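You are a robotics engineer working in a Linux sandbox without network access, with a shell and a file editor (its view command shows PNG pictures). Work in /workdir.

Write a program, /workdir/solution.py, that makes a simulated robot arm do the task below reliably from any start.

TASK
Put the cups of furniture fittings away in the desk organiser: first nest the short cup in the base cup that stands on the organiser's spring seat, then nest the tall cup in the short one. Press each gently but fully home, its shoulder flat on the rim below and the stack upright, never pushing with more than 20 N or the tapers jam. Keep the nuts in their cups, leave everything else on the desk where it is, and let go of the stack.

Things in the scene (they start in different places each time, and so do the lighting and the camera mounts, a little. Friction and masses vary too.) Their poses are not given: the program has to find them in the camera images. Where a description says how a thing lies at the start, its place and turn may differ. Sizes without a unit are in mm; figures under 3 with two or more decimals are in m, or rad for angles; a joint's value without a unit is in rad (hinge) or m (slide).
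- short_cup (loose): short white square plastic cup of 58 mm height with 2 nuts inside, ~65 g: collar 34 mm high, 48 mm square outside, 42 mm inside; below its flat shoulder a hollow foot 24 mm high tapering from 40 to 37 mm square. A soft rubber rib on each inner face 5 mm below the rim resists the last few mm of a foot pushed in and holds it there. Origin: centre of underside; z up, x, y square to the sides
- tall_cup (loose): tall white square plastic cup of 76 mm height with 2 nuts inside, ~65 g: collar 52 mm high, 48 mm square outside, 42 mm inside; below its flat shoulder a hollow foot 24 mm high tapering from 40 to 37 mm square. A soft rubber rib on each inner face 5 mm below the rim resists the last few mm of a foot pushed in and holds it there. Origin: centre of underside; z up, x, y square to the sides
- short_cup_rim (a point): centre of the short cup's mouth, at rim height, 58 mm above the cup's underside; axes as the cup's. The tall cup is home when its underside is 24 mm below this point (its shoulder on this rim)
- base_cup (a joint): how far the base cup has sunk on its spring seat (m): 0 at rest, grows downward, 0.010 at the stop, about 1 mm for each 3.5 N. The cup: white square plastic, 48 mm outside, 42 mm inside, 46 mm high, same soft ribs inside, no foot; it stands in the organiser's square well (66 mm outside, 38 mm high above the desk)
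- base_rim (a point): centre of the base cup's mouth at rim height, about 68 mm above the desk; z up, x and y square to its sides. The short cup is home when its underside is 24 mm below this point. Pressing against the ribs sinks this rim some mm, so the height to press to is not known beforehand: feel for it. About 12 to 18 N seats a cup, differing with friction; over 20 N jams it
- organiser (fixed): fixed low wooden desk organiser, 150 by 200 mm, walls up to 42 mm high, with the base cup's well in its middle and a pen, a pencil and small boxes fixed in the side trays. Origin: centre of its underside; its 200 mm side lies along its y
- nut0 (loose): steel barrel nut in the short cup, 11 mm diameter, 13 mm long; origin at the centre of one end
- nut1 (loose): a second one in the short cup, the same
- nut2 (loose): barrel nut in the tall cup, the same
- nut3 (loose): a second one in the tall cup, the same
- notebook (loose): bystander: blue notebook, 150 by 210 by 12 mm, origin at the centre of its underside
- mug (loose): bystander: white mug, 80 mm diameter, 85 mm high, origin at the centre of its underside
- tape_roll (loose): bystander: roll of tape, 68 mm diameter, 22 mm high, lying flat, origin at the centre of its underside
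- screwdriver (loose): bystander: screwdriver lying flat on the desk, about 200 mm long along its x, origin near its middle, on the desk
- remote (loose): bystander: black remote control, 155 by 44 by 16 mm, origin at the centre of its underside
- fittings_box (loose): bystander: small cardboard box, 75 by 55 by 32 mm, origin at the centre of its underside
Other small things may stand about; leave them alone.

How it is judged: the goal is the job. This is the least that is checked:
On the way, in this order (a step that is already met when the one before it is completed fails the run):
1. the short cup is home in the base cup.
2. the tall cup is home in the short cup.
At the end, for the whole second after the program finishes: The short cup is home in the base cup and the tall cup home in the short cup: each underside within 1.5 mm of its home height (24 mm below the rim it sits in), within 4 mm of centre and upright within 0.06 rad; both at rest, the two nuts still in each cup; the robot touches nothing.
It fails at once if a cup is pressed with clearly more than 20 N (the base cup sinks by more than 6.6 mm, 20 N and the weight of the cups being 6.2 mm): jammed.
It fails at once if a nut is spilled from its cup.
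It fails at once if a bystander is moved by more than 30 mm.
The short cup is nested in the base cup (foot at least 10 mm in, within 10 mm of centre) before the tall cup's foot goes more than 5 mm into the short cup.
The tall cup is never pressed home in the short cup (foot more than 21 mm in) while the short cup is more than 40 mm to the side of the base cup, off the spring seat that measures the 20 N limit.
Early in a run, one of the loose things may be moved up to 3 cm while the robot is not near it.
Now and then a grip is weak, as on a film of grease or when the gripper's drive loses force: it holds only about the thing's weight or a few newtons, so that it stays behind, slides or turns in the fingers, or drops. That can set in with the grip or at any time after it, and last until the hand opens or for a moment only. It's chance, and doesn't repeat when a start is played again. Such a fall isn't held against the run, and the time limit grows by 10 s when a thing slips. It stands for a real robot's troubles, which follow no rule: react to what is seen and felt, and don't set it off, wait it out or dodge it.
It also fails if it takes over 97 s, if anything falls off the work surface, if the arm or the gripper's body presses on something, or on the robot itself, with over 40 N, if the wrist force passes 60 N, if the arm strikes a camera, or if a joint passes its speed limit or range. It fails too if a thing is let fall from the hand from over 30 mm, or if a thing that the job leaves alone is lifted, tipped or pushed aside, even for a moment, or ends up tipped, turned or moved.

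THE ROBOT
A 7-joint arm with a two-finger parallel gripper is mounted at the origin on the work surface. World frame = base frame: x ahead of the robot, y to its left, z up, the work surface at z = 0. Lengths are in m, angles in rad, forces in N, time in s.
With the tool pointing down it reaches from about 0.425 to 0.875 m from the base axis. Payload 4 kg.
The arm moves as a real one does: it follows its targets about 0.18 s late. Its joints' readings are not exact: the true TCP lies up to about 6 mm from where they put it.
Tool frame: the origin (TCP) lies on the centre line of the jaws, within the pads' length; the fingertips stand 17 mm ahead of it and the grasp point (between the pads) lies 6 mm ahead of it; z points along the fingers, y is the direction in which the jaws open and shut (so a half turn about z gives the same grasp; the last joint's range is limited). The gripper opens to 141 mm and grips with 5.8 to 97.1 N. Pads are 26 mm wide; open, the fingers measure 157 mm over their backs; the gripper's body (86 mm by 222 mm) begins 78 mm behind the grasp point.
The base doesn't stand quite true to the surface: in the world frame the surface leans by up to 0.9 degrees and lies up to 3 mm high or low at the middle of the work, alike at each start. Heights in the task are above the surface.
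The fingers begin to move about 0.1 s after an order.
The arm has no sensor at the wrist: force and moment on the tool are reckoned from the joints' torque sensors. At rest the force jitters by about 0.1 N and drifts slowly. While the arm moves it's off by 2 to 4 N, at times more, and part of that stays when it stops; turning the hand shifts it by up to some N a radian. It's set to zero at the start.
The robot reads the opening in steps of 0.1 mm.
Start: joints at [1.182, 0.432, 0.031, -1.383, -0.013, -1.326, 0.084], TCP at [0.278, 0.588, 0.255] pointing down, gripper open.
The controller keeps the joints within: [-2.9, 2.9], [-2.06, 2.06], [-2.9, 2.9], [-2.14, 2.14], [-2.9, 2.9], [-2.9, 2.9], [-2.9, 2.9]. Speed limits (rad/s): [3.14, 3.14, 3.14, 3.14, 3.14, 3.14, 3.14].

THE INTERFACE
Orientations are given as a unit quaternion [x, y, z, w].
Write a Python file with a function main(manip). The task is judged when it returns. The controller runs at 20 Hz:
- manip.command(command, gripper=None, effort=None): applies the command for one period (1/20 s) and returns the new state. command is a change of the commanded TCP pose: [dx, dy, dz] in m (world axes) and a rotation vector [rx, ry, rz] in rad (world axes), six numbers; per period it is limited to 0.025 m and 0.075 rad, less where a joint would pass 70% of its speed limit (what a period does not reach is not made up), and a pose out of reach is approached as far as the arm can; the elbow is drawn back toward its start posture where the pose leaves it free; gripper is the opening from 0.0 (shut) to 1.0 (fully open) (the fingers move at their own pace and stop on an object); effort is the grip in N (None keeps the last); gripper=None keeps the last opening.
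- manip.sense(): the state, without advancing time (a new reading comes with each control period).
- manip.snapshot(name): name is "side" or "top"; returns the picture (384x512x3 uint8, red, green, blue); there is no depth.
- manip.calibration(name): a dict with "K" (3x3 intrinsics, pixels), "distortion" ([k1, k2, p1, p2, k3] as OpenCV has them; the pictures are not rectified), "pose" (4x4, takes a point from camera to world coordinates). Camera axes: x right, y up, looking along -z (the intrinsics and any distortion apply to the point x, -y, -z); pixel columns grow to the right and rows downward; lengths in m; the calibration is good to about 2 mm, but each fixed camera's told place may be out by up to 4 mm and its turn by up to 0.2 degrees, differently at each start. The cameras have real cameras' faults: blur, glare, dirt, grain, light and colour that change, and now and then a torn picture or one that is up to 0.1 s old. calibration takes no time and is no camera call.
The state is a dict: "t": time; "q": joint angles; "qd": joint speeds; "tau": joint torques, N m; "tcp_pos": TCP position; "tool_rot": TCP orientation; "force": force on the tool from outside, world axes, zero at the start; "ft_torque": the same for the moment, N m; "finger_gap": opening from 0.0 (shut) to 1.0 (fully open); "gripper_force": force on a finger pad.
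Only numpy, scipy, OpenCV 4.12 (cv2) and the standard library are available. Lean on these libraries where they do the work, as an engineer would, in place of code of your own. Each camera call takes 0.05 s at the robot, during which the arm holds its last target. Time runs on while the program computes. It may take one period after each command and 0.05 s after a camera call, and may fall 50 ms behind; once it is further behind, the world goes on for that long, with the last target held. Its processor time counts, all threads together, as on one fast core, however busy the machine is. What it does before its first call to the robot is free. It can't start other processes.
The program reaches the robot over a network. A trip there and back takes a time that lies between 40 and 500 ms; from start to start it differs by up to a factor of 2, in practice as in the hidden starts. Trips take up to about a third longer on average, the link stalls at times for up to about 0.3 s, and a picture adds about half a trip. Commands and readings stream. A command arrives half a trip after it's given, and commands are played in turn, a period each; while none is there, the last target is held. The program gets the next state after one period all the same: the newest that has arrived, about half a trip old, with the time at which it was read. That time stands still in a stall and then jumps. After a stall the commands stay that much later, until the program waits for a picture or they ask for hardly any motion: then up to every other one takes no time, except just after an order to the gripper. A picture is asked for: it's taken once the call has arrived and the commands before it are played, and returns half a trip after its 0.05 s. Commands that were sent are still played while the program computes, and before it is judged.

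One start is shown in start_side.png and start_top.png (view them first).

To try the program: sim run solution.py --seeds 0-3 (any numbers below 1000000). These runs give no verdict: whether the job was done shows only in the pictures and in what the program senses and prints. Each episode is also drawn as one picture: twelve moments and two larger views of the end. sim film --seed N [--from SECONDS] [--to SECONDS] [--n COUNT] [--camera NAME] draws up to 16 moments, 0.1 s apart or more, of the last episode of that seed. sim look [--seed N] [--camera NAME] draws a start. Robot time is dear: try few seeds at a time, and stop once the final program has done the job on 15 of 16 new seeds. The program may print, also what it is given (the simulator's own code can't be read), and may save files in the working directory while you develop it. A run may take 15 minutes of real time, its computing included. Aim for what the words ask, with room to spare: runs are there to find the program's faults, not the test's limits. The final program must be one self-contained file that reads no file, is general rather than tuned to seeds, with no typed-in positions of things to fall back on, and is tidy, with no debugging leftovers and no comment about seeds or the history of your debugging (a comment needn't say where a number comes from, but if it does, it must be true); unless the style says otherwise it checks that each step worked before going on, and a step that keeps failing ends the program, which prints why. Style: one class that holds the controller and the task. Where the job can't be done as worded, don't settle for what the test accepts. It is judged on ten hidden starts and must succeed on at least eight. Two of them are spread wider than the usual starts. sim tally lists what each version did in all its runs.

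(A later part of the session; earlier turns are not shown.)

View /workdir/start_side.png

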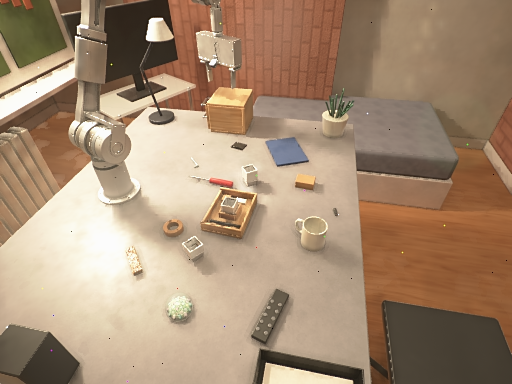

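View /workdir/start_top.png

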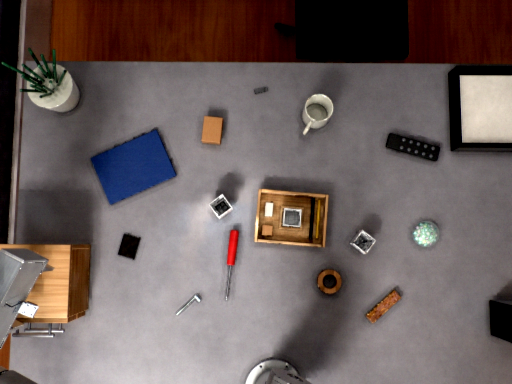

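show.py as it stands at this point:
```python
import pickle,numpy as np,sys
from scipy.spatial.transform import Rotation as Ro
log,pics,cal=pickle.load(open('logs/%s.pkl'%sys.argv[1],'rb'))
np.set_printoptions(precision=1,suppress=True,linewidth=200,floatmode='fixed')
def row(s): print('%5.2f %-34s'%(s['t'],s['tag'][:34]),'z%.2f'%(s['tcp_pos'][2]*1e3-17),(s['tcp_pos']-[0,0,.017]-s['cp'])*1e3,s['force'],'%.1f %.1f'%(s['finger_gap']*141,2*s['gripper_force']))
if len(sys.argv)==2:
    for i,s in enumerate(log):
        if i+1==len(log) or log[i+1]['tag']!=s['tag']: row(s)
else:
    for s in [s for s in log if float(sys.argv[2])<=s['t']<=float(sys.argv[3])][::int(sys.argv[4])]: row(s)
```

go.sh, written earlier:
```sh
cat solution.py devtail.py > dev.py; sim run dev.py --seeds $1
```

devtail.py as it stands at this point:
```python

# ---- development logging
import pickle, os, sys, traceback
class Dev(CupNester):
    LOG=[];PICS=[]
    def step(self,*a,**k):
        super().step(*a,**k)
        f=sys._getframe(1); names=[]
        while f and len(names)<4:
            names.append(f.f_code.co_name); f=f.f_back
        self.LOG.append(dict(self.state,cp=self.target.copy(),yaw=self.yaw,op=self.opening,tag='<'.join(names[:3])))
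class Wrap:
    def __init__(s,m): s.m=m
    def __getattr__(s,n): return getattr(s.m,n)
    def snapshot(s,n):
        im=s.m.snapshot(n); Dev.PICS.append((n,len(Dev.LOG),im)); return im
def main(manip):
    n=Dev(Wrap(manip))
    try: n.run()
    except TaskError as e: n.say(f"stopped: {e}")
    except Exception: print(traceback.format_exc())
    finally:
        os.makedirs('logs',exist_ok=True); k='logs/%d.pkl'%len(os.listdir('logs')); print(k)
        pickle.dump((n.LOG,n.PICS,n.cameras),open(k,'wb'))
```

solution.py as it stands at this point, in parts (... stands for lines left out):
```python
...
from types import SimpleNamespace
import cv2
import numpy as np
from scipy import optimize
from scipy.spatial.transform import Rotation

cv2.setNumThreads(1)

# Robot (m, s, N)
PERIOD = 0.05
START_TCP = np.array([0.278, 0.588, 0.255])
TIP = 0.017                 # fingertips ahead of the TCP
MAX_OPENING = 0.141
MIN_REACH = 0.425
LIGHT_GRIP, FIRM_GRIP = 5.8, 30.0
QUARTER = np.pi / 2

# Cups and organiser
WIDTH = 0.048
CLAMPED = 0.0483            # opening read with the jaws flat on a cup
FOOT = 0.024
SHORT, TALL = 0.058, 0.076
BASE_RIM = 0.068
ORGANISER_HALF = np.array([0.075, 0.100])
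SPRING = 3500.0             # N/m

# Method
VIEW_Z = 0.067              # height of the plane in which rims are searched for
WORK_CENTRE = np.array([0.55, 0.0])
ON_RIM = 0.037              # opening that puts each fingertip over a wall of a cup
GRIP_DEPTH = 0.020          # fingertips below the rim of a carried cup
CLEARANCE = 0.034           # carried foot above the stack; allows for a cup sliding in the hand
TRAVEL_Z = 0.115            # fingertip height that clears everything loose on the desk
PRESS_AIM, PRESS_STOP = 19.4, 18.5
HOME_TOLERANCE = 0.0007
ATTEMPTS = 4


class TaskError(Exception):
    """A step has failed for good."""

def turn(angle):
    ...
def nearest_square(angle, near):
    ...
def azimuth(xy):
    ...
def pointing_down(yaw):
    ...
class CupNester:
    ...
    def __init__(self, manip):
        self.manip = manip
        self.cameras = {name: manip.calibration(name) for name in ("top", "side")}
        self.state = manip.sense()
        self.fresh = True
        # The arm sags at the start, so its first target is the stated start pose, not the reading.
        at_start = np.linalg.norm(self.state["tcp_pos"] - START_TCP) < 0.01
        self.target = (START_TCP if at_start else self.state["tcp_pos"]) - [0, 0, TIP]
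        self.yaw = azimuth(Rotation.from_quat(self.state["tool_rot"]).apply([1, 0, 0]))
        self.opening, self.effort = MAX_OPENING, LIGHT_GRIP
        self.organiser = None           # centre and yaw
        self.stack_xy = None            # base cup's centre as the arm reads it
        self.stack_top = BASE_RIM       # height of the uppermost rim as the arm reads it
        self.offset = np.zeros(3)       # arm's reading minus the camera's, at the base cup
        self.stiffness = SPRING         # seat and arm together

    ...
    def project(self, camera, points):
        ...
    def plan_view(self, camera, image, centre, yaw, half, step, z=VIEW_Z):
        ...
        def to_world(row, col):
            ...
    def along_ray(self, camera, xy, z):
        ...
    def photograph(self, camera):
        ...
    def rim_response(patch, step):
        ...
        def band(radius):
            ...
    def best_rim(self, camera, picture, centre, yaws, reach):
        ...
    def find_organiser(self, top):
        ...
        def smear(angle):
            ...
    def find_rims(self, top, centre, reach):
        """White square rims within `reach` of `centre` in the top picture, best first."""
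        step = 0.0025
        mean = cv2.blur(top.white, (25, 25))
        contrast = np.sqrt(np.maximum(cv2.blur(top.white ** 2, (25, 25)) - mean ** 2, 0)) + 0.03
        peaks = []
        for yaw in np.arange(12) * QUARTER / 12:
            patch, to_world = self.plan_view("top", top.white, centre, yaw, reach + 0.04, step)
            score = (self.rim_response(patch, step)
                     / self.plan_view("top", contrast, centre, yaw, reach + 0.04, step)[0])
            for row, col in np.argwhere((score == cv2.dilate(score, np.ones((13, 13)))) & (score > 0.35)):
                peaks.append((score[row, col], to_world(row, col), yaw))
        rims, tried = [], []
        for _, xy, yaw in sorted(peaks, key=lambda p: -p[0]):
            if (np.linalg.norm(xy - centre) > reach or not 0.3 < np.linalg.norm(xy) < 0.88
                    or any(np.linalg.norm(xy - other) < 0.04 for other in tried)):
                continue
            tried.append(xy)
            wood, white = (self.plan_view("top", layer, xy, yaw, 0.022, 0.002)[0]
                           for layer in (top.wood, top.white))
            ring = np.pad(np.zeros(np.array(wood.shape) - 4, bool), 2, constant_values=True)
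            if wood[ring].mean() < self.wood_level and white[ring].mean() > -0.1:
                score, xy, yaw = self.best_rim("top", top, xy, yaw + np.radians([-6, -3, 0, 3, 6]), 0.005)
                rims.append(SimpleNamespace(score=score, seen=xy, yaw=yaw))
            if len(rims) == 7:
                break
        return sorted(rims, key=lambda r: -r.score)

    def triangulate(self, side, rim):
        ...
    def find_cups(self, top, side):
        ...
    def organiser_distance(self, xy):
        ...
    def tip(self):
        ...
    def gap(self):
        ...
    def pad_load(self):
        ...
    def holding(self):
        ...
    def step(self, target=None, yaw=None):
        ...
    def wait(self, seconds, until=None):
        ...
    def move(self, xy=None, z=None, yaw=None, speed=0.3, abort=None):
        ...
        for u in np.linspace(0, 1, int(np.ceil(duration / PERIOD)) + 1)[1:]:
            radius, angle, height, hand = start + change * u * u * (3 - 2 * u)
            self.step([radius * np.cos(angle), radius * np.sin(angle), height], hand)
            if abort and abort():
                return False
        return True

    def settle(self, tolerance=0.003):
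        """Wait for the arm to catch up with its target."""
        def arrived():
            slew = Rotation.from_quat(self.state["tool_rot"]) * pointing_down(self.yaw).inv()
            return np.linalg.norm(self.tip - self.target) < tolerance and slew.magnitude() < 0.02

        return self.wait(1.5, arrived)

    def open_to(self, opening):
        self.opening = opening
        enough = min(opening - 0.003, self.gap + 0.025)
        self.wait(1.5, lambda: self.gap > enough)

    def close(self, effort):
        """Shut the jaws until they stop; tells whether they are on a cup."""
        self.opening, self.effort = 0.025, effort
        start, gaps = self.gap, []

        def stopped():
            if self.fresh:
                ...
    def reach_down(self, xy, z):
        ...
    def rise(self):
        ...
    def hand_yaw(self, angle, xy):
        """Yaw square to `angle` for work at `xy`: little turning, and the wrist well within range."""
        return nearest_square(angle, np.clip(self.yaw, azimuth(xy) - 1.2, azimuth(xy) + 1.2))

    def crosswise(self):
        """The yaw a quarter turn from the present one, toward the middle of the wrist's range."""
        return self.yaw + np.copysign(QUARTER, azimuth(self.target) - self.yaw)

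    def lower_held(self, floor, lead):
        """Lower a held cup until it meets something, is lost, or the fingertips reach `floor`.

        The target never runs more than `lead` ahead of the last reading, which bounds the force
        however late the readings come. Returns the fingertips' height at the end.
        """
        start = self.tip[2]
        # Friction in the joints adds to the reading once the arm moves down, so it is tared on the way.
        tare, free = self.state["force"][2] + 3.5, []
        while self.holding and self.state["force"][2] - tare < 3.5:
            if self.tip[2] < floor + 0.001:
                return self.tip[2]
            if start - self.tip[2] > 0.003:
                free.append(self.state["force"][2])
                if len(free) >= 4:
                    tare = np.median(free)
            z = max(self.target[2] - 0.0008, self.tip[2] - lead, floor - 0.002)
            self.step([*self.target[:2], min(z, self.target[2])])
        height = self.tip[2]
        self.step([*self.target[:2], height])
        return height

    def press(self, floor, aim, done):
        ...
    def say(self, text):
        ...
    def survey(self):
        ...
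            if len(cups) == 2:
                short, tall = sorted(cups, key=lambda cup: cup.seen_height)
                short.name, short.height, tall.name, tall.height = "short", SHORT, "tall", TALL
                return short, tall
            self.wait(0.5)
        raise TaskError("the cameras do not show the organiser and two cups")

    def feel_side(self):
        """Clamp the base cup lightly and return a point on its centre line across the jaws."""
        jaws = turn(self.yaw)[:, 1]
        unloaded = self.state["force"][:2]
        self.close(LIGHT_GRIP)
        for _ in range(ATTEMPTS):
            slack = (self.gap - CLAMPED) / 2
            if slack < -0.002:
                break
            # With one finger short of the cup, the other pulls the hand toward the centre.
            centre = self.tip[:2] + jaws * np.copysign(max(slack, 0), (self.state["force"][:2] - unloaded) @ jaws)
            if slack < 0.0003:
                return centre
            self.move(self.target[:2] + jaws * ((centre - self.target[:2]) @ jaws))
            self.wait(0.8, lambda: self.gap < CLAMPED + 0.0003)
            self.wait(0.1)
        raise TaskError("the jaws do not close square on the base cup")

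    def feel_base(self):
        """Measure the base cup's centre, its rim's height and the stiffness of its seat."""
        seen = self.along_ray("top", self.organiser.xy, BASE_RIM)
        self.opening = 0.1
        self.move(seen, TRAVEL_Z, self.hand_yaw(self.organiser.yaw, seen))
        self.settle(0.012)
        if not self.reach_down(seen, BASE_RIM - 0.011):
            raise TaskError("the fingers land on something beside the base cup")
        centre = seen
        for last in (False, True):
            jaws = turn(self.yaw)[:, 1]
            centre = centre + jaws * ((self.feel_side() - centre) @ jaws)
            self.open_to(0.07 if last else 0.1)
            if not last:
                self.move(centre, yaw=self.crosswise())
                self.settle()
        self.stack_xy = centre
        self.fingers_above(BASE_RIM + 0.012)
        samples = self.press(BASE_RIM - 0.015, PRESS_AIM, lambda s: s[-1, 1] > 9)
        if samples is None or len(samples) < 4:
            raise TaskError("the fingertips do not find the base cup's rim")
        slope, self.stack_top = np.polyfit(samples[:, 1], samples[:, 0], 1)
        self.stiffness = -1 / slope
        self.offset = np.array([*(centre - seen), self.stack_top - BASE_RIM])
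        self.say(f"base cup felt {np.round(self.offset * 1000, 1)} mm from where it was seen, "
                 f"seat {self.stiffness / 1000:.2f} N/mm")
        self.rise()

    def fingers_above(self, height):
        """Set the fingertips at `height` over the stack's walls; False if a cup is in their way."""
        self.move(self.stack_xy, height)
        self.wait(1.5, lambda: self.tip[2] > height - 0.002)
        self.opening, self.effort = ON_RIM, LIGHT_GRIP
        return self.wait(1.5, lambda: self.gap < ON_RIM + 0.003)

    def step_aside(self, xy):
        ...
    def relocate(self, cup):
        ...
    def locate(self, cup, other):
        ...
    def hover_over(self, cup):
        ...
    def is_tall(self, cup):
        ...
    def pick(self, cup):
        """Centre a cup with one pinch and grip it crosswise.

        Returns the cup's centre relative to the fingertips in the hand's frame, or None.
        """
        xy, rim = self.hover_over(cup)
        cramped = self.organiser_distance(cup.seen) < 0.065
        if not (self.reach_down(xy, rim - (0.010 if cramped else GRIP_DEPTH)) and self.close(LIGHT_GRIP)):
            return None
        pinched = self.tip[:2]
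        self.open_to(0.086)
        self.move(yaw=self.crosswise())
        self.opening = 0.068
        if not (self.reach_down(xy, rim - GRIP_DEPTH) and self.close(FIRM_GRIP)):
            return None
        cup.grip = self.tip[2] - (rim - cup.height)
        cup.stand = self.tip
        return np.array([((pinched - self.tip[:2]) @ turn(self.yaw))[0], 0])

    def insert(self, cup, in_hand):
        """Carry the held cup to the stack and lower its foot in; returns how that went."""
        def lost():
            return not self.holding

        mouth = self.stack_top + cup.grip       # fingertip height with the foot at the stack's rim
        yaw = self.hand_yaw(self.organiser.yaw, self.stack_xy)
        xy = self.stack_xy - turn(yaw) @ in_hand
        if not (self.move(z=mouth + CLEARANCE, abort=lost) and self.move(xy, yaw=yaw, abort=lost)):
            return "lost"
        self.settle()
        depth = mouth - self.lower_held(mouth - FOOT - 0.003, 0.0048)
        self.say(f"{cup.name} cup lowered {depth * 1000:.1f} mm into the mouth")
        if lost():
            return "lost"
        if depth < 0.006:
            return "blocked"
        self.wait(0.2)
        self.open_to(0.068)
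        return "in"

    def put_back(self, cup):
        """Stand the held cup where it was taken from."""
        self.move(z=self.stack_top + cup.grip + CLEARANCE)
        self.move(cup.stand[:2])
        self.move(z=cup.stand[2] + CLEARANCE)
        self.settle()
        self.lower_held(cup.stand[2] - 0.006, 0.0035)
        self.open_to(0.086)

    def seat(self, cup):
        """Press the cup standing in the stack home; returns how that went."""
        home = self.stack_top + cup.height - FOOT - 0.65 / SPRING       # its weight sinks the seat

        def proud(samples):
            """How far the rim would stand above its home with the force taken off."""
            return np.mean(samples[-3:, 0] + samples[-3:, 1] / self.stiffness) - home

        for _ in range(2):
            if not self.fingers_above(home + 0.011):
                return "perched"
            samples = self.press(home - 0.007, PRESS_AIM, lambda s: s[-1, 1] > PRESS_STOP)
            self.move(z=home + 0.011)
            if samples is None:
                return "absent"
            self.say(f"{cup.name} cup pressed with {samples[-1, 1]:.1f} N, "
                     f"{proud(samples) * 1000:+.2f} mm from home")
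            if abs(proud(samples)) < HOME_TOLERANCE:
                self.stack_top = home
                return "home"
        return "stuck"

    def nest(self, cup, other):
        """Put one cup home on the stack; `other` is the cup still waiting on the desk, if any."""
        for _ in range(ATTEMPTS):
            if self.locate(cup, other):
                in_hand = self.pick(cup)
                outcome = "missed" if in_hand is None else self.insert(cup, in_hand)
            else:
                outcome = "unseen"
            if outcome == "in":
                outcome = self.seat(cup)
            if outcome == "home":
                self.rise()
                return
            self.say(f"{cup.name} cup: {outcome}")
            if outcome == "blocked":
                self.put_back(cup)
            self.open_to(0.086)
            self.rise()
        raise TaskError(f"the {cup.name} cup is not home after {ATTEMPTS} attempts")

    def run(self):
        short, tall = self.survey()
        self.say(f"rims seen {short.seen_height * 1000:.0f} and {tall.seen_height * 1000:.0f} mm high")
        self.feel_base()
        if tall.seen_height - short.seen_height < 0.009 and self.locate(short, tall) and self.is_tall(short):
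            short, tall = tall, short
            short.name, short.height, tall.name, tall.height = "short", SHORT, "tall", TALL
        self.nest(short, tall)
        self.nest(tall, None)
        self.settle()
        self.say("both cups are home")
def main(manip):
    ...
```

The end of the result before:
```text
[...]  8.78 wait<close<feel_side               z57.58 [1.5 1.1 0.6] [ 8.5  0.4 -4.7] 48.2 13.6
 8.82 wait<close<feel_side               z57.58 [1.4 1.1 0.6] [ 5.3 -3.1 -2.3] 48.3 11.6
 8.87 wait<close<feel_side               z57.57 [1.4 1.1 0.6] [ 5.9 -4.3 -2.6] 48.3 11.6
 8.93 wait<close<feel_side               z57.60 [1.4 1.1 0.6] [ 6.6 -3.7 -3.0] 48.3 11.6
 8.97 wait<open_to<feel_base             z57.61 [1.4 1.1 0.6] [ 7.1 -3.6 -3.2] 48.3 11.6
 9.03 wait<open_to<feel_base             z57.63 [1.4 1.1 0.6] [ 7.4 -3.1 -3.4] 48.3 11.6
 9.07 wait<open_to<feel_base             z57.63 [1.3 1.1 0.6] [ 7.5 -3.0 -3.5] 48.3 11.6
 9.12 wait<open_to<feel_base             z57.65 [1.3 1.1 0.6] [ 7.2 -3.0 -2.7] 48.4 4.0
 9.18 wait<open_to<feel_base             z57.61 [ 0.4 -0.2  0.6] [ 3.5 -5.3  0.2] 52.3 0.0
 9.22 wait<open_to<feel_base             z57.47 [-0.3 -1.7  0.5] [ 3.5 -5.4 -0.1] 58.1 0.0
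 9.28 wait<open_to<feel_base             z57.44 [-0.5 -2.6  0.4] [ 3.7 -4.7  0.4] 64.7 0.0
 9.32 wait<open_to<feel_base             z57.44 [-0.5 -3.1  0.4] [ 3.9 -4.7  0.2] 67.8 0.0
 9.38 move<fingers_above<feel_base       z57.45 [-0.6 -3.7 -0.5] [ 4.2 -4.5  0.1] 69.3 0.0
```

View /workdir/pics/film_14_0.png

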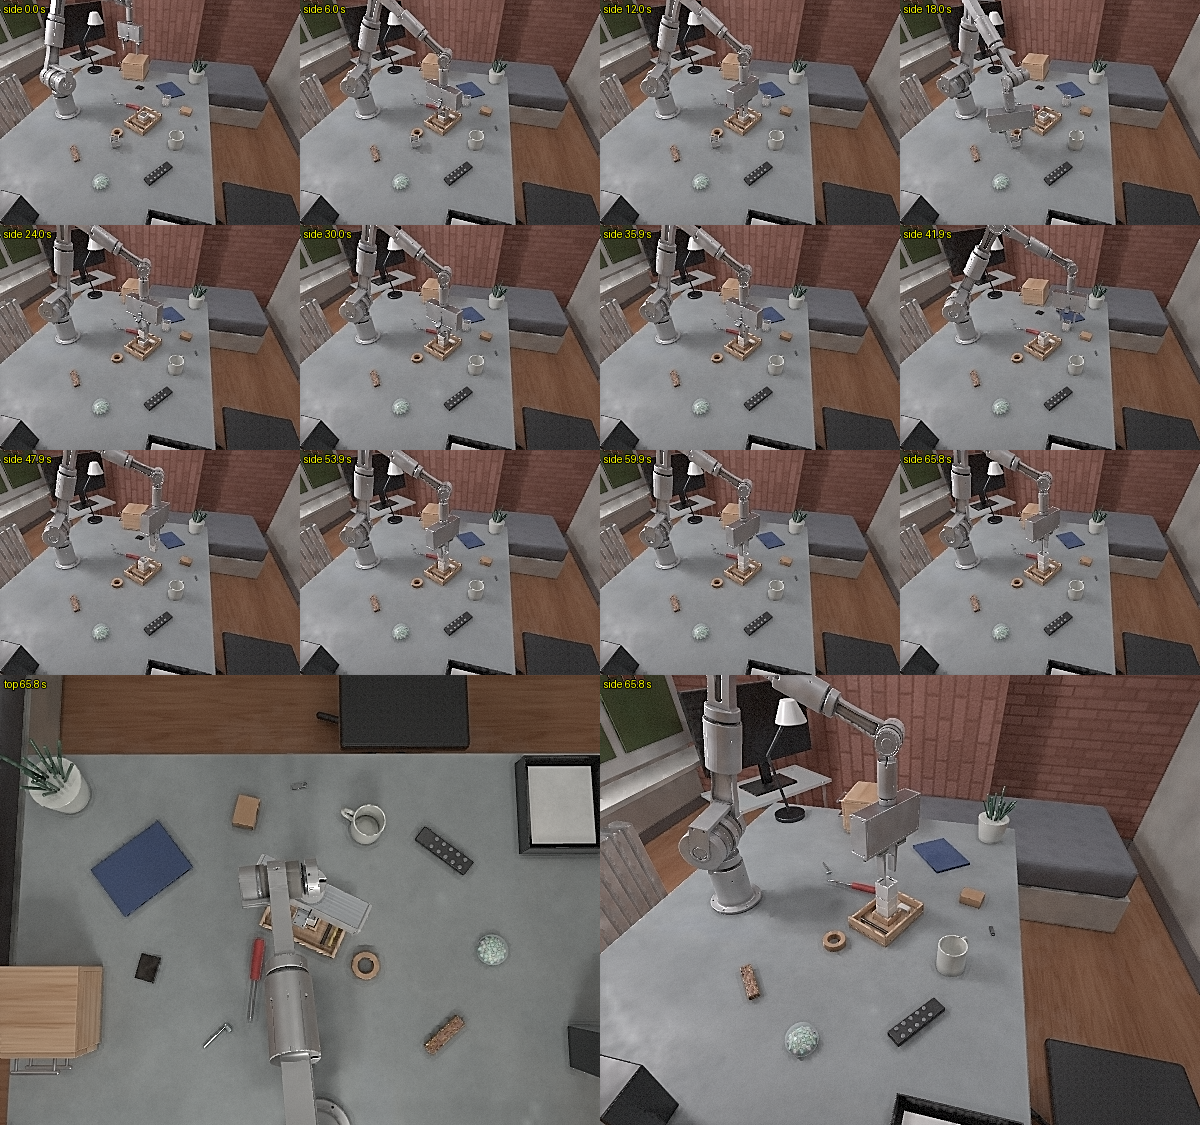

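```bash
cd /workdir; cat > ed.py <<'E'
import re
s=open('solution.py').read()
def rep(a,b):
    global s
    assert s.count(a)==1,(s.count(a),a); s=s.replace(a,b)
def fn(name,new):
    global s
    m=re.search(r'    def %s\(.*?(?=\n    def |\n    # ---|\n    @|\n\ndef )'%name,s,re.S); s=s[:m.start()]+new.strip('\n')+'\n'+s[m.end():]
E
cat > e.py <<'E'
exec(open('ed.py').read())
rep("START_TCP = np.array([0.278, 0.588, 0.255])","START_TCP = np.array([0.2779, 0.5876, 0.2552])      # the controller's first target")
rep("MIN_REACH = 0.425\n","")
rep("LIGHT_GRIP, FIRM_GRIP = 5.8, 30.0","LIGHT_GRIP, FIRM_GRIP = 8.0, 30.0")
rep("so its first target is the stated start pose, not the reading.","so the reading is not quite its target.")
rep("CLEARANCE = 0.034 ","CLEARANCE = 0.030 ")
rep("PRESS_AIM, PRESS_STOP = 19.4, 18.5","PRESS_LIMIT = 18.7          # N; a press ends here at the latest")
rep("HOME_TOLERANCE = 0.0007","HOME_TOLERANCE = 0.0008")
rep("        self.stack_xy = None ","        self.wood_level = None          # woodiness above which a pixel counts as wood\n        self.stack_xy = None ")
fn('settle','''
    def settle(self, tolerance=0.003):
        """Wait for the arm to catch up; makes up for motion that the controller left out."""
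        def slew():
            return (pointing_down(self.yaw) * Rotation.from_quat(self.state["tool_rot"]).inv()).as_rotvec()

        def arrived():
            return np.linalg.norm(self.tip - self.target) < tolerance and np.linalg.norm(slew()) < 0.02

        if not self.wait(1.5, arrived) and (self.holding or self.pad_load < 3):
            missing = np.r_[self.target - self.tip, slew()]
            for _ in range(8):
                self.manip.command(missing / 8)
            self.wait(0.8, arrived)
''')
fn('lower_held','''
    def lower_held(self, entry, floor, lead):
        """Lower a held cup until it meets something, is lost, or the fingertips reach `floor`.

        Down to `entry` the hand keeps its line; below it the hand gives way sideways. The target
        never runs more than `lead` ahead of the last reading, which bounds the force however
        late the readings come. Returns the fingertips' height at the end.
        """
        start, line = self.tip[2], self.target[:2]
        # Friction in the joints adds to the reading once the arm moves down, so it is tared on the way.
        tare, free, errors = self.state["force"][2] + 3.5, [], []
        deadline = self.state["t"] + 12
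        while (self.holding and self.state["force"][2] - tare < 3.5
               and self.tip[2] > floor and self.state["t"] < deadline):
            if start - self.tip[2] > 0.003:
                free.append(self.state["force"][2])
                if len(free) >= 4:
                    tare = np.median(free)
            if self.tip[2] < entry:
                line = line + 0.15 * (self.tip[:2] - line)
            elif start - self.tip[2] > 0.010 and self.fresh:
                errors.append(self.tip[:2] - line)
                if len(errors) == 10 and np.linalg.norm(np.median(errors, axis=0)) > 0.0009:
                    self.target = self.target + [*np.median(errors, axis=0), 0]
            z = max(self.target[2] - 0.001, self.tip[2] - lead, floor - 0.003)
            self.step([*line, min(z, self.target[2])])
        height = self.tip[2]
        self.step([*line, height])
        return height
''')
fn('press','''
    def press(self, floor, done):
        """Push the fingertips down on a rim, ever more slowly as the force nears the limit.

        Returns the (height, force) samples once `done(samples)` holds or the limit is reached,
        or None if the fingertips get to `floor` first.
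        """
        samples, free = [], [self.state["force"][2] + 3.5]
        deadline = self.state["t"] + 14
        force = 0.0
        while self.tip[2] > floor and self.state["t"] < deadline:
            speed = min(0.0004 * (PRESS_LIMIT + 1.5 - force), 0.0055) if force > 0.5 else 0.009
            self.step(self.target - [0, 0, speed * PERIOD * self.fresh])
            # The pads read the push without the joints' friction; the wrist reading backs them up.
            force = max(self.pad_load, self.state["force"][2] - max(free) - 1.5)
            if force < 0.5:
                free.append(self.state["force"][2] - 1.0)
            elif self.fresh:
                samples.append((self.tip[2], force))
                if force > PRESS_LIMIT or done(np.array(samples)):
                    return np.array(samples)
        return None
''')
rep('''free.append(self.state["force"][2] - 1.0)
            elif self.fresh:''','''pass
            elif self.fresh:''')
rep('''        samples, free = [], [self.state["force"][2] + 3.5]
''','''        samples, tare = [], self.state["force"][2] + 6.0     # the most that joint friction adds
''')
rep('''self.state["force"][2] - max(free) - 1.5)
            if force < 0.5:
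                pass
            elif self.fresh:''','''self.state["force"][2] - tare)
            if force > 0.5 and self.fresh:''')
fn('feel_side','''
    def feel_side(self):
        """Clamp the base cup lightly and return a point on its centre line across the jaws."""
        jaws = turn(self.yaw)[:, 1]
        for attempt in range(ATTEMPTS):
            unloaded = self.state["force"][:2]
            self.close(LIGHT_GRIP)
            slack = (self.gap - CLAMPED) / 2
            if abs(slack) < 0.0003 * (attempt + 1):
                return self.tip[:2]
            # With one finger short of the cup, the other pulls the hand toward the centre.
            pull = (self.state["force"][:2] - unloaded) @ jaws
            centre = self.tip[:2] + jaws * np.copysign(max(slack, 0), pull)
            self.open_to(0.08)
            self.move(self.target[:2] + jaws * ((centre - self.target[:2]) @ jaws))
            self.settle()
        raise TaskError("the jaws do not close square on the base cup")
''')
rep("self.press(BASE_RIM - 0.015, PRESS_AIM, lambda s: s[-1, 1] > 9)","self.press(BASE_RIM - 0.015, lambda s: s[-1, 1] > 10)")
rep("self.open_to(0.07 if last else 0.1)","self.open_to(0.076 if last else 0.1)")
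rep("else GRIP_DEPTH)) and self.close(LIGHT_GRIP)):","else GRIP_DEPTH)) and self.close(FIRM_GRIP)):")
rep('''self.lower_held(mouth - FOOT - 0.003, 0.0048)''','''self.lower_held(mouth - 0.004, mouth - FOOT - 0.003, 0.0057)''')
rep('''        if lost():
            return "lost"
        if depth < 0.006:
            return "blocked"
        self.wait(0.2)
        self.open_to(0.068)
''','''        if depth < 0.009 and not lost():
            return "blocked"
        self.open_to(0.076)
''')
rep("self.lower_held(cup.stand[2] - 0.006, 0.0035)","self.lower_held(0, cup.stand[2] - 0.012, 0.004)")
fn('seat','''
    def seat(self, cup):
        """Press the cup standing in the stack home; returns how that went."""
        home = self.stack_top + cup.height - FOOT

        def proud(samples):
            """How far the rim would stand above its home with the force taken off."""
            return samples[:, 0] + samples[:, 1] / self.stiffness - home

        def done(samples):
            """The shoulder is down once more force sinks only the seat; a perched cup is not forced."""
            height, force = proud(samples), samples[:, 1]
            if height[-1] > 0.008:
                return force[-1] > 6
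            earlier = height[force < force[-1] - 2.0]
            return len(earlier) > 0 and earlier[-1] < min(height[-1] + 0.0001, HOME_TOLERANCE)

        for _ in range(2):
            if not self.fingers_above(home + 0.011):
                return "perched"
            samples = self.press(home - 0.007, done)
            self.move(z=home + 0.011)
            if samples is None:
                return "absent"
            error = proud(samples)[-3:].mean()
            self.say(f"{cup.name} cup pressed with {samples[-1, 1]:.1f} N, {error * 1000:+.2f} mm from home")
            if abs(error) < HOME_TOLERANCE:
                self.stack_top = home + error
                return "home"
        return "stuck"

    def take_off(self):
        """Grip the cup that sits badly on the stack; tells whether it is held."""
        self.open_to(0.076)
        return self.reach_down(self.stack_xy, self.target[2] - 0.02) and self.close(FIRM_GRIP)
''')
fn('nest','''
    def nest(self, cup, other):
        """Put one cup home on the stack; `other` is the cup still waiting on the desk, if any."""
        for _ in range(ATTEMPTS):
            if self.locate(cup, other):
                in_hand = self.pick(cup)
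                outcome = "missed" if in_hand is None else self.insert(cup, in_hand)
            elif cup.stand is not None:
                # A cup that was lost on the way and is not on the desk may have fallen into place.
                self.move(self.stack_xy, self.stack_top + cup.height + 0.02,
                          self.hand_yaw(self.organiser.yaw, self.stack_xy))
                outcome = "in"
            else:
                outcome = "not seen"
            if outcome == "in":
                outcome = self.seat(cup)
            if outcome == "home":
                self.rise()
                return
            self.say(f"{cup.name} cup: {outcome}")
            if outcome == "blocked" or (outcome in ("perched", "stuck") and self.take_off()):
                self.put_back(cup)
            self.open_to(0.086)
            self.rise()
        raise TaskError(f"the {cup.name} cup is not home after {ATTEMPTS} attempts")
''')
rep("rims.append(SimpleNamespace(score=score, seen=xy, yaw=yaw))","rims.append(SimpleNamespace(score=score, seen=xy, yaw=yaw, stand=None))")
rep('''        self.move(z=self.stack_top + cup.grip + CLEARANCE)
        self.move(cup.stand''','''        self.move(z=max(self.stack_top + cup.grip, self.target[2] + 0.01) + CLEARANCE)
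        self.move(cup.stand''')
rep("        self.wait(1.5, lambda: self.tip[2] > height - 0.002)","        self.wait(1.5, lambda: abs(self.tip[2] - height) < 0.003)")
open('solution.py','w').write(s)
E
python3 e.py; sed -i "s|k='logs/%d.pkl'%len(os.listdir('logs'))|k='logs/%d.pkl'%(abs(n.cameras['top']['pose'][0,3])*1e6%1e4)|" devtail.py; time sh go.sh 1-4
```

```text
seed 1: ran (55.61 s, 0.47 s of it while the program computed)
  peaks (forces smoothed over 0.04 s; joint_speed as a share of its limit): {'wrist_N': 18.6, 'joint_speed': 0.43}
  printed:
      0.0 s  rims seen 44 and 67 mm high
     12.2 s  base cup felt [ 5.1 -3.2  4.1] mm from where it was seen, seat 3.29 N/mm
     25.4 s  short cup lowered 20.0 mm into the mouth
     32.1 s  short cup pressed with 18.7 N, +0.19 mm from home
     46.0 s  tall cup lowered 20.2 mm into the mouth
     53.6 s  tall cup pressed with 18.7 N, -0.33 mm from home
     54.2 s  both cups are home
    logs/2445.pkl
seed 2: ran (58.03 s, 0.41 s of it while the program computed)
  peaks (forces smoothed over 0.04 s; joint_speed as a share of its limit): {'wrist_N': 18.63, 'joint_speed': 0.4}
  printed:
      0.0 s  rims seen 56 and 77 mm high
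     12.4 s  base cup felt [-1.9  2.5  1.3] mm from where it was seen, seat 3.30 N/mm
     27.2 s  short cup lowered 22.0 mm into the mouth
     33.5 s  short cup pressed with 18.7 N, +0.45 mm from home
     49.3 s  tall cup lowered 23.2 mm into the mouth
     56.0 s  tall cup pressed with 18.8 N, +0.09 mm from home
     56.6 s  both cups are home
    logs/2101.pkl
seed 3: ran (74.43 s, 0.81 s of it while the program computed)
  peaks (forces smoothed over 0.04 s; joint_speed as a share of its limit): {'wrist_N': 18.69, 'joint_speed': 0.42}
  printed:
      0.0 s  rims seen 56 and 76 mm high
     12.7 s  base cup felt [4.8 5.6 2.2] mm from where it was seen, seat 3.30 N/mm
     24.6 s  short cup lowered 5.0 mm into the mouth
     24.6 s  short cup: blocked
     46.1 s  short cup lowered 23.7 mm into the mouth
     52.8 s  short cup pressed with 18.7 N, +0.23 mm from home
     65.3 s  tall cup lowered 20.3 mm into the mouth
     72.5 s  tall cup pressed with 18.8 N, +0.07 mm from home
     73.0 s  both cups are home
    logs/5355.pkl
seed 4: ran (79.94 s, 1.37 s of it while the program computed)
  peaks (forces smoothed over 0.04 s; joint_speed as a share of its limit): {'wrist_N': 18.6, 'joint_speed': 0.43}
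  printed:
      0.0 s  rims seen 54 and 78 mm high
     13.6 s  base cup felt [7.  5.6 3.8] mm from where it was seen, seat 3.32 N/mm
     25.3 s  short cup lowered 0.0 mm into the mouth
     25.3 s  short cup: blocked
     48.5 s  short cup lowered 19.3 mm into the mouth
     55.3 s  short cup pressed with 18.7 N, +0.08 mm from home
     70.8 s  tall cup lowered 20.1 mm into the mouth
     78.0 s  tall cup pressed with 18.7 N, +0.02 mm from home
     78.6 s  both cups are home
    logs/3064.pkl
seed 1 drawn, picture: /workdir/pics/film_18_1.png
seed 2 drawn, picture: /workdir/pics/film_18_2.png
seed 3 drawn, picture: /workdir/pics/film_18_3.png
seed 4 drawn, picture: /workdir/pics/film_18_4.png
4 run

real	4m46.910s
user	0m0.073s
sys	0m0.029s
```

```bash
cd /workdir; python3 show.py 5355 | head -48; python3 show.py 5355 19 25 3; echo; python3 show.py 3064 | head -48;python3 show.py 3064 19 25.6 3
```

```bash
cd /workdir; sim film --seed 4 --from 16 --to 27 --n 12 --camera side
```

```text
 4.04 move<feel_base<run                 z120.52 [ 3.6 10.9  5.5] [ 0.1  0.6 -1.6] 100.0 0.0
 4.09 wait<settle<feel_base              z119.23 [2.3 6.1 4.2] [-0.8  0.6 -0.5] 100.0 0.0
 5.09 move<reach_down<feel_base          z65.34 [-0.1  0.1  8.3] [ 0.3 -0.5 -0.4] 100.0 0.0
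 5.24 wait<settle<reach_down             z59.30 [-0.1 -0.1  2.3] [ 0.2  0.3 -1.1] 100.0 0.0
 5.99 wait<close<feel_side               z56.52 [ 1.7 -1.0 -0.5] [ 3.3 -1.1 -1.1] 48.3 16.0
 6.39 wait<open_to<feel_base             z55.98 [-2.9  1.0 -1.0] [ 1.1 -0.5 -1.4] 76.6 0.0
 8.04 move<feel_base<run                 z58.68 [-1.0  0.6  1.7] [-0.9 -1.4 -1.8] 100.0 0.0
 8.24 wait<settle<feel_base              z58.69 [-0.8  0.5  1.7] [-1.1 -1.6 -2.8] 100.0 0.0
 9.04 wait<close<feel_side               z56.92 [ 3.8  6.0 -0.1] [ 4.7  3.5 -5.6] 48.2 15.9
 9.49 wait<open_to<feel_base             z57.27 [-0.0 -2.2  0.3] [ 0.1 -0.6 -2.3] 74.1 0.0
 9.89 move<fingers_above<feel_base       z63.24 [ -4.6  -5.3 -16.8] [-0.2 -2.8 -3.5] 76.0 0.0
10.69 wait<fingers_above<feel_base       z81.32 [ 1.6 -0.1  1.3] [-1.0 -1.2 -2.6] 38.2 0.0
12.73 press<feel_base<run                z67.06 [ 0.5 -0.0  3.7] [-1.2 -1.2  9.6] 37.0 10.5
13.29 move<rise<feel_base                z86.65 [ -4.1   0.2 -28.3] [-1.3 -1.6 -4.6] 37.0 0.0
13.39 wait<rise<feel_base                z100.43 [ -0.2  -0.2 -14.6] [ 0.5 -1.7 -3.5] 37.0 0.0
14.98 move<hover_over<pick               z115.28 [ -1.9 -20.7   0.3] [-0.8 -2.9 -1.7] 86.0 0.0
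15.08 wait<settle<hover_over             z115.25 [-0.9 -8.2  0.3] [-1.1 -3.5 -2.4] 86.0 0.0
16.33 move<reach_down<pick               z47.57 [-0.1  0.0  7.3] [ 0.2 -1.7  0.2] 86.0 0.0
16.48 wait<settle<reach_down             z42.29 [-0.1  0.0  2.1] [-0.3 -2.1  0.2] 86.0 0.0
17.13 wait<close<pick                    z40.45 [-0.3 -0.1  0.2] [-0.3 -1.4  1.3] 48.0 59.9
17.53 wait<open_to<pick                  z39.84 [-0.9 -0.3 -0.4] [-0.6 -1.3 -0.0] 76.4 0.0
19.18 move<pick<nest                     z37.75 [ 1.6  0.3 -2.5] [-1.1 -1.2 -0.9] 86.0 0.0
19.23 move<reach_down<pick               z37.76 [ 1.7  0.1 -2.5] [-1.6 -0.8 -0.5] 86.0 0.0
19.68 wait<settle<reach_down             z38.77 [-1.2 -2.1 -1.5] [ 0.3 -0.9 -1.3] 68.1 0.0
20.18 wait<close<pick                    z41.97 [-0.1  0.9  1.7] [-0.9  0.1 -2.1] 48.0 59.9
22.13 move<insert<nest                   z140.57 [ 7.4 15.7  0.6] [-0.1 -1.4 -2.3] 48.0 59.9
22.38 wait<settle<insert                 z140.27 [0.1 1.8 0.3] [ 0.3  0.9 -1.4] 48.0 59.9
24.63 lower_held<insert<nest             z103.61 [ 0.5  0.3 -1.3] [ 0.3  0.5 -0.4] 48.0 59.9
26.93 move<put_back<nest                 z93.24 [ 0.7 -0.4 21.3] [ 0.4 -0.8 -0.7] 48.0 59.9
27.18 wait<settle<put_back               z73.98 [ 0.1 -0.3  2.0] [ 0.2 -1.3 -1.2] 48.0 59.9
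29.78 lower_held<put_back<nest           z40.72 [-0.0 -0.0 -0.0] [0.4 0.3 6.3] 48.0 60.0
30.18 wait<open_to<put_back              z40.04 [-0.4 -0.0 -0.7] [ 0.4 -0.5  0.5] 74.0 0.0
30.28 wait<open_to<nest                  z40.06 [-0.1 -0.0 -0.7] [ 1.0 -0.5  0.2] 84.2 0.0
30.98 move<rise<nest                     z94.11 [  0.3  -0.1 -20.9] [-0.4 -0.2 -2.1] 86.0 0.0
31.03 wait<rise<nest                     z100.52 [  0.4  -0.1 -14.5] [-0.2 -0.1 -2.4] 86.0 0.0
32.80 move<step_aside<locate             z231.66 [14.2 -5.5 -8.3] [ 0.5 -1.1 -1.4] 86.0 0.0
32.89 wait<settle<step_aside             z236.85 [ 5.8 -0.8 -3.2] [ 1.1 -0.7 -2.0] 86.0 0.0
35.39 move<hover_over<pick               z125.26 [-12.2  13.0  10.3] [-1.2 -0.9 -0.6] 86.0 0.0
35.49 wait<settle<hover_over             z119.39 [-5.4  3.7  4.4] [-0.9 -0.3 -0.5] 86.0 0.0
36.74 move<reach_down<pick               z47.57 [-0.0 -0.1  7.3] [ 0.1 -0.8 -0.4] 86.0 0.0
36.89 wait<settle<reach_down             z42.29 [-0.1 -0.1  2.1] [-0.1 -1.0 -0.1] 86.0 0.0
37.54 wait<close<pick                    z40.59 [0.0 0.0 0.4] [-0.1 -0.7  1.4] 48.0 60.0
37.94 wait<open_to<pick                  z40.25 [ 0.0 -0.1  0.0] [-0.2 -0.5  0.0] 76.3 0.0
39.59 move<pick<nest                     z38.62 [-2.0 -0.2 -1.6] [ 0.3 -1.7  0.5] 86.0 0.0
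39.64 move<reach_down<pick               z38.61 [-2.0 -0.2 -1.6] [ 0.2 -1.5  0.8] 86.0 0.0
39.79 wait<settle<reach_down             z38.56 [-1.9 -0.4 -1.7] [-0.3 -1.8  0.5] 83.7 0.0
40.29 wait<close<pick                    z40.33 [0.6 0.3 0.1] [-1.3 -2.5 -2.2] 48.2 59.7
42.24 move<insert<nest                   z139.30 [11.1 23.7  1.0] [ 0.1 -3.5 -3.5] 48.2 59.7
19.03 move<pick<nest                     z37.73 [ 1.5  0.4 -2.5] [-0.8 -1.4 -0.4] 86.0 0.0
19.18 move<pick<nest                     z37.75 [ 1.6  0.3 -2.5] [-1.1 -1.2 -0.9] 86.0 0.0
19.33 wait<settle<reach_down             z37.76 [ 1.7 -0.7 -2.5] [-0.9 -0.3  0.0] 86.0 0.0
19.48 wait<settle<reach_down             z38.24 [ 1.0 -2.7 -2.0] [-0.7 -0.3 -1.2] 72.2 0.0
19.63 wait<settle<reach_down             z38.73 [-0.7 -2.5 -1.5] [ 0.2 -0.9 -1.5] 68.2 0.0
19.78 wait<close<pick                    z39.38 [-1.2 -0.8 -0.9] [ 0.2 -1.7 -1.6] 68.0 0.0
19.93 wait<close<pick                    z40.49 [-0.8  2.7  0.3] [-0.1 -1.3 -1.1] 60.2 0.0
20.08 wait<close<pick                    z41.39 [-0.4  2.1  1.1] [-0.9  0.3 -2.1] 48.0 59.9
20.23 move<insert<nest                   z42.20 [0.0 0.7 0.8] [-1.1  0.6 -2.2] 48.0 59.9
20.38 move<insert<nest                   z43.04 [  0.5   0.5 -12.8] [-1.5  0.6 -3.3] 48.0 59.9
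20.53 move<insert<nest                   z47.22 [ -1.0   0.0 -33.6] [-0.9 -0.1 -5.3] 48.0 59.9
20.68 move<insert<nest                   z67.29 [ -0.4  -0.1 -41.1] [-0.6 -0.6 -4.0] 48.0 59.9
20.83 move<insert<nest                   z94.02 [  0.3   0.0 -36.7] [-0.6 -0.2 -4.7] 48.0 59.9
20.98 move<insert<nest                   z118.79 [  0.6   0.1 -21.2] [-0.0 -0.3 -4.0] 48.0 59.9
21.13 move<insert<nest                   z134.61 [ 1.1 10.5 -5.4] [-0.7 -0.1 -3.0] 48.0 59.9
21.28 move<insert<nest                   z138.88 [ 2.2 33.2 -1.1] [-1.3  1.2 -2.5] 48.0 59.9
21.43 move<insert<nest                   z141.45 [ 7.1 51.6  1.5] [ 0.6  1.9 -2.1] 48.0 59.9
21.58 move<insert<nest                   z140.99 [11.4 59.2  1.0] [-0.3  1.6 -2.6] 48.0 59.9
21.73 move<insert<nest                   z140.63 [15.1 58.2  0.7] [ 1.3  2.0 -1.6] 48.0 59.9
21.88 move<insert<nest                   z140.49 [16.3 49.5  0.5] [ 0.7  1.2 -2.4] 48.0 59.9
22.03 move<insert<nest                   z140.43 [13.0 31.6  0.5] [ 0.8  1.2 -2.5] 48.0 59.9
22.18 wait<settle<insert                 z140.52 [ 4.4 10.0  0.5] [ 0.4 -1.1 -2.2] 48.0 59.9
22.32 wait<settle<insert                 z140.24 [0.4 3.0 0.3] [ 0.8  1.0 -1.7] 48.0 59.9
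22.48 lower_held<insert<nest             z140.22 [0.3 1.3 2.2] [-0.0  1.3 -1.5] 48.0 59.9
22.62 lower_held<insert<nest             z139.85 [1.6 1.4 4.9] [-0.3  0.5 -1.3] 48.0 59.9
22.78 lower_held<insert<nest             z138.72 [1.3 2.8 5.3] [ 0.0 -0.5 -1.1] 48.0 59.9
22.93 lower_held<insert<nest             z136.52 [1.0 2.7 4.8] [ 0.6 -0.2 -0.9] 48.0 59.9
23.08 lower_held<insert<nest             z133.92 [0.5 1.1 4.8] [ 1.2  0.3 -0.4] 48.0 59.9
23.23 lower_held<insert<nest             z130.98 [0.2 0.2 4.7] [ 1.0  0.9 -0.3] 48.0 59.9
23.38 lower_held<insert<nest             z128.04 [ 0.1 -0.1  4.7] [ 1.1 -0.1 -0.4] 48.0 59.9
23.53 lower_held<insert<nest             z125.06 [-0.0 -0.3  4.7] [ 0.6  0.1 -0.9] 48.0 59.9
23.68 lower_held<insert<nest             z122.09 [-0.1 -0.6  4.7] [ 0.8  0.2 -0.9] 48.0 59.9
23.83 lower_held<insert<nest             z119.14 [-0.1 -0.9  4.7] [ 0.1  0.3 -0.1] 48.0 59.9
23.98 lower_held<insert<nest             z116.18 [-0.1 -0.5  4.7] [ 0.0 -0.0 -0.1] 48.0 59.9
24.13 lower_held<insert<nest             z113.22 [-0.0 -0.2  4.7] [ 0.2  0.1 -0.5] 48.0 59.9
24.28 lower_held<insert<nest             z110.26 [ 0.0 -0.0  4.7] [-0.3  0.1 -0.2] 48.0 59.9
24.43 lower_held<insert<nest             z107.30 [0.0 0.0 4.7] [-0.5  0.4 -0.2] 48.0 59.9
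24.58 lower_held<insert<nest             z104.95 [0.3 0.1 5.0] [-0.5  0.6  4.1] 48.0 60.0
24.73 move<put_back<nest                 z102.15 [ 0.4  0.5 -7.0] [0.2 0.6 1.1] 48.0 60.0
24.88 move<put_back<nest                 z102.89 [ -0.6   0.9 -22.1] [ 2.4  1.3 -2.3] 48.0 60.0

 3.55 move<feel_base<run                 z122.56 [-0.8 16.6  7.6] [ 1.4  1.4 -0.3] 100.0 0.0
 3.60 wait<settle<feel_base              z120.90 [-0.1  9.9  5.9] [ 2.1  1.0 -0.1] 100.0 0.0
 4.60 move<reach_down<feel_base          z79.62 [-0.1  0.6 22.6] [0.9 1.0 1.1] 100.0 0.0
 4.95 wait<settle<reach_down             z59.25 [-0.1 -0.2  2.3] [1.4 0.7 1.2] 100.0 0.0
 5.90 wait<close<feel_side               z56.60 [ 3.9 -2.0 -0.4] [ 7.5  3.6 -1.4] 48.4 16.1
 6.50 wait<open_to<feel_base             z55.41 [-2.3 -0.7 -1.6] [ 1.5 -0.8  0.2] 76.7 0.0
 8.15 move<feel_base<run                 z58.85 [-1.6  0.4  1.9] [ 0.3  4.6 -1.4] 100.0 0.0
 8.55 wait<settle<feel_base              z58.75 [-1.0 -0.1  1.8] [ 0.7  5.3 -1.2] 100.0 0.0
 9.50 wait<close<feel_side               z57.10 [3.4 7.1 0.1] [ 8.2  9.6 -7.2] 48.3 15.9
10.10 wait<open_to<feel_base             z57.28 [ 0.6 -1.8  0.3] [ 1.6  5.6 -0.9] 73.7 0.0
10.50 move<fingers_above<feel_base       z57.73 [ -2.9  -6.6 -22.3] [ 1.1  2.7 -0.3] 76.0 0.0
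11.60 wait<fingers_above<feel_base       z81.26 [1.4 0.3 1.3] [ 0.2  4.7 -1.1] 38.5 0.0
13.55 press<feel_base<run                z68.70 [0.3 0.1 4.5] [ 0.7  5.5 12.2] 37.0 10.3
14.10 move<rise<feel_base                z70.60 [  0.1   0.1 -44.4] [3.8 5.6 2.6] 37.0 3.2
14.40 wait<rise<feel_base                z104.78 [  0.2  -0.1 -10.2] [ 1.5  4.5 -1.5] 37.0 0.0
16.26 move<hover_over<pick               z115.46 [11.4 15.7  0.5] [ 1.7  4.2 -1.8] 86.0 0.0
16.36 wait<settle<hover_over             z115.43 [4.8 6.3 0.4] [ 1.8  3.8 -0.5] 86.0 0.0
17.61 move<reach_down<pick               z49.01 [-0.1 -0.2  7.2] [3.1 5.2 1.4] 86.0 0.0
17.76 wait<settle<reach_down             z43.83 [-0.1 -0.1  2.0] [3.3 5.0 0.9] 86.0 0.0
18.40 wait<close<pick                    z41.88 [-0.1  0.3  0.1] [3.0 4.9 3.9] 48.9 58.6
18.81 wait<open_to<pick                  z40.96 [-0.2 -0.1 -0.8] [3.1 4.5 0.6] 77.1 0.0
20.46 move<pick<nest                     z41.65 [-0.7 -0.1 -0.2] [1.9 2.2 0.5] 86.0 0.0
20.51 move<reach_down<pick               z41.66 [-0.7 -0.1 -0.2] [1.5 2.1 0.5] 86.0 0.0
20.61 wait<settle<reach_down             z41.65 [-0.7 -0.1 -0.2] [1.2 1.5 0.3] 86.0 0.0
21.11 wait<close<pick                    z43.26 [-0.5 -0.0  1.5] [-0.4  1.6 -1.0] 48.0 60.0
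23.16 move<insert<nest                   z141.68 [ -4.3 -18.8   0.4] [-0.2 -0.5 -0.9] 48.0 60.0
23.35 wait<settle<insert                 z141.52 [-0.8 -0.8  0.3] [-0.0 -0.9 -0.6] 48.0 60.0
25.31 lower_held<insert<nest             z110.68 [ 0.0 -0.0 -0.6] [0.1 0.8 6.6] 48.0 60.0
27.76 move<put_back<nest                 z94.86 [ 1.8  2.0 21.6] [ 1.1 -0.3 -0.8] 48.0 60.0
28.01 wait<settle<put_back               z75.91 [0.5 0.5 2.7] [0.6 0.1 0.4] 48.0 60.0
30.61 lower_held<put_back<nest           z41.95 [ 0.0  0.0 -0.0] [0.5 2.4 6.8] 48.0 60.0
31.01 wait<open_to<put_back              z41.01 [ 0.0  0.0 -1.0] [ 0.1  0.9 -2.5] 76.3 0.0
31.11 wait<open_to<nest                  z41.08 [-0.6  0.2 -0.9] [ 1.0  1.1 -2.5] 84.7 0.0
31.76 move<rise<nest                     z93.48 [ -0.1   0.7 -21.5] [ 1.0  0.5 -2.3] 86.0 0.0
31.81 wait<rise<nest                     z100.07 [  0.1   0.6 -14.9] [ 0.3  0.6 -2.0] 86.0 0.0
33.82 move<step_aside<locate             z232.71 [  9.4 -20.3  -7.3] [ 1.4 -0.3 -0.3] 86.0 0.0
33.97 wait<settle<step_aside             z238.45 [ 1.7 -3.7 -1.6] [ 1.6 -0.2 -0.6] 86.0 0.0
36.73 move<hover_over<pick               z124.29 [ 6.9 18.6  9.3] [ 1.3  1.3 -0.7] 86.0 0.0
36.83 wait<settle<hover_over             z119.77 [3.3 5.6 4.8] [1.3 0.8 0.1] 86.0 0.0
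38.08 move<reach_down<pick               z59.98 [-0.1 -0.1 18.2] [0.9 0.0 0.7] 86.0 0.0
38.38 wait<settle<reach_down             z44.35 [-0.1 -0.0  2.5] [ 1.2 -0.6  1.4] 86.0 0.0
39.02 wait<close<pick                    z42.13 [0.2 0.2 0.3] [ 1.0 -0.5  2.2] 48.0 60.0
39.48 wait<open_to<pick                  z41.78 [-0.2  0.0 -0.0] [ 1.2 -0.2  0.7] 79.8 0.0
41.12 move<pick<nest                     z40.65 [-1.8  0.4 -1.2] [ 1.1  3.6 -0.1] 86.0 0.0
41.17 move<reach_down<pick               z40.65 [-1.8  0.5 -1.2] [ 0.8  3.7 -0.5] 86.0 0.0
41.42 wait<settle<reach_down             z40.65 [-1.8  0.4 -1.2] [ 2.0  3.6 -0.8] 85.0 0.0
42.08 wait<close<pick                    z42.40 [0.9 0.0 0.6] [ 0.8  3.3 -1.9] 48.0 59.9
44.12 move<insert<nest                   z142.62 [-10.0 -45.2   2.2] [ 1.6  2.2 -2.0] 48.0 59.9
19.01 move<pick<nest                     z40.88 [-0.0 -0.1 -0.9] [2.8 4.4 0.6] 85.8 0.0
19.16 move<pick<nest                     z41.35 [-0.0 -0.0 -0.5] [2.7 4.6 0.4] 86.0 0.0
19.31 move<pick<nest                     z41.53 [-0.4  0.1 -0.3] [ 2.5  4.3 -0.4] 86.0 0.0
19.46 move<pick<nest                     z41.52 [-0.7  0.1 -0.3] [1.9 4.4 0.4] 86.0 0.0
19.61 move<pick<nest                     z41.53 [-0.7  0.1 -0.3] [ 1.8  5.0 -0.1] 86.0 0.0
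19.76 move<pick<nest                     z41.54 [-0.7  0.1 -0.3] [ 1.0  3.7 -0.1] 86.0 0.0
19.91 move<pick<nest                     z41.56 [-0.7  0.0 -0.3] [0.2 3.8 0.4] 86.0 0.0
20.06 move<pick<nest                     z41.58 [-0.7 -0.0 -0.2] [ 0.9  1.8 -0.6] 86.0 0.0
20.21 move<pick<nest                     z41.61 [-0.7 -0.0 -0.2] [0.5 1.9 0.6] 86.0 0.0
20.36 move<pick<nest                     z41.63 [-0.7 -0.1 -0.2] [ 0.8  1.5 -0.0] 86.0 0.0
20.51 move<reach_down<pick               z41.66 [-0.7 -0.1 -0.2] [1.5 2.1 0.5] 86.0 0.0
20.66 wait<close<pick                    z41.66 [-0.7  0.0 -0.1] [1.3 1.3 0.1] 83.7 0.0
20.81 wait<close<pick                    z41.71 [-1.4  0.0 -0.1] [1.1 1.2 0.2] 67.1 0.0
20.96 wait<close<pick                    z42.29 [-1.6 -0.1  0.5] [ 0.5  1.7 -0.6] 48.0 60.0
21.11 wait<close<pick                    z43.26 [-0.5 -0.0  1.5] [-0.4  1.6 -1.0] 48.0 60.0
21.26 move<insert<nest                   z42.92 [-0.1  0.0 -8.1] [-0.9  1.5 -1.0] 48.0 60.0
21.41 move<insert<nest                   z45.32 [ -0.1   0.2 -28.0] [-0.0  1.8 -3.3] 48.0 60.0
21.56 move<insert<nest                   z61.26 [ -0.5   0.1 -39.5] [-0.5  1.9 -2.8] 48.0 60.0
21.71 move<insert<nest                   z86.29 [  0.2  -0.1 -39.4] [ 1.0  2.2 -1.6] 48.0 60.0
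21.86 move<insert<nest                   z112.14 [  0.6  -0.1 -28.0] [ 0.1  2.0 -2.3] 48.0 60.0
22.01 move<insert<nest                   z131.60 [-1.7 -3.5 -9.7] [ 1.3  2.3 -2.2] 48.0 60.0
22.16 move<insert<nest                   z139.18 [-11.9 -18.6  -2.1] [ 0.5  0.7 -2.3] 48.0 60.0
22.31 move<insert<nest                   z143.08 [-22.9 -41.3   1.8] [-0.5  0.3 -1.5] 48.0 60.0
22.46 move<insert<nest                   z143.02 [-26.4 -51.6   1.8] [-1.0 -1.0 -1.3] 48.0 60.0
22.61 move<insert<nest                   z142.18 [-22.9 -54.4   0.9] [-0.1 -1.2 -1.4] 48.0 60.0
22.76 move<insert<nest                   z141.91 [-18.6 -55.5   0.7] [-0.6 -0.7 -1.6] 48.0 60.0
22.91 move<insert<nest                   z141.84 [-12.9 -49.1   0.6] [ 1.7 -0.8 -1.4] 48.0 60.0
23.06 move<insert<nest                   z141.78 [ -7.4 -31.9   0.5] [ 0.8  0.1 -0.0] 48.0 60.0
23.21 wait<settle<insert                 z141.62 [ -2.9 -12.0   0.4] [ 0.4 -0.5 -0.0] 48.0 60.0
23.35 wait<settle<insert                 z141.52 [-0.8 -0.8  0.3] [-0.0 -0.9 -0.6] 48.0 60.0
23.51 lower_held<insert<nest             z141.58 [ 0.1 -0.3  3.3] [ 0.2 -0.9 -0.7] 48.0 60.0
23.66 lower_held<insert<nest             z139.88 [-0.6 -0.9  4.6] [-0.1 -0.4 -0.7] 48.0 60.0
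23.81 lower_held<insert<nest             z137.52 [ 0.4 -0.5  4.9] [-0.2 -0.7  0.0] 48.0 60.0
23.95 lower_held<insert<nest             z135.34 [ 1.2 -0.0  5.1] [-0.6 -0.2  0.7] 48.0 60.0
24.11 lower_held<insert<nest             z132.88 [1.5 0.3 4.8] [-0.3 -0.2  0.6] 48.0 60.0
24.26 lower_held<insert<nest             z130.06 [0.7 0.2 4.8] [ 0.2 -0.0  0.9] 48.0 60.0
24.40 lower_held<insert<nest             z127.32 [0.3 0.1 4.9] [0.4 0.5 0.8] 48.0 60.0
24.56 lower_held<insert<nest             z124.23 [0.1 0.1 4.6] [0.7 0.4 0.5] 48.0 60.0
24.71 lower_held<insert<nest             z121.37 [0.1 0.0 4.6] [0.6 0.8 0.9] 48.0 60.0
24.86 lower_held<insert<nest             z118.48 [0.0 0.0 4.7] [0.7 0.5 0.5] 48.0 60.0
25.01 lower_held<insert<nest             z115.52 [0.0 0.0 4.7] [0.2 0.6 0.5] 48.0 60.0
25.16 lower_held<insert<nest             z112.57 [0.0 0.0 4.6] [0.9 0.8 0.8] 48.0 60.0
25.31 lower_held<insert<nest             z110.68 [ 0.0 -0.0 -0.6] [0.1 0.8 6.6] 48.0 60.0
25.46 move<put_back<nest                 z109.95 [ 0.0 -0.1 -9.9] [0.3 0.7 9.0] 48.0 60.0
```

```text
picture: /workdir/pics/part_0_4.png
```

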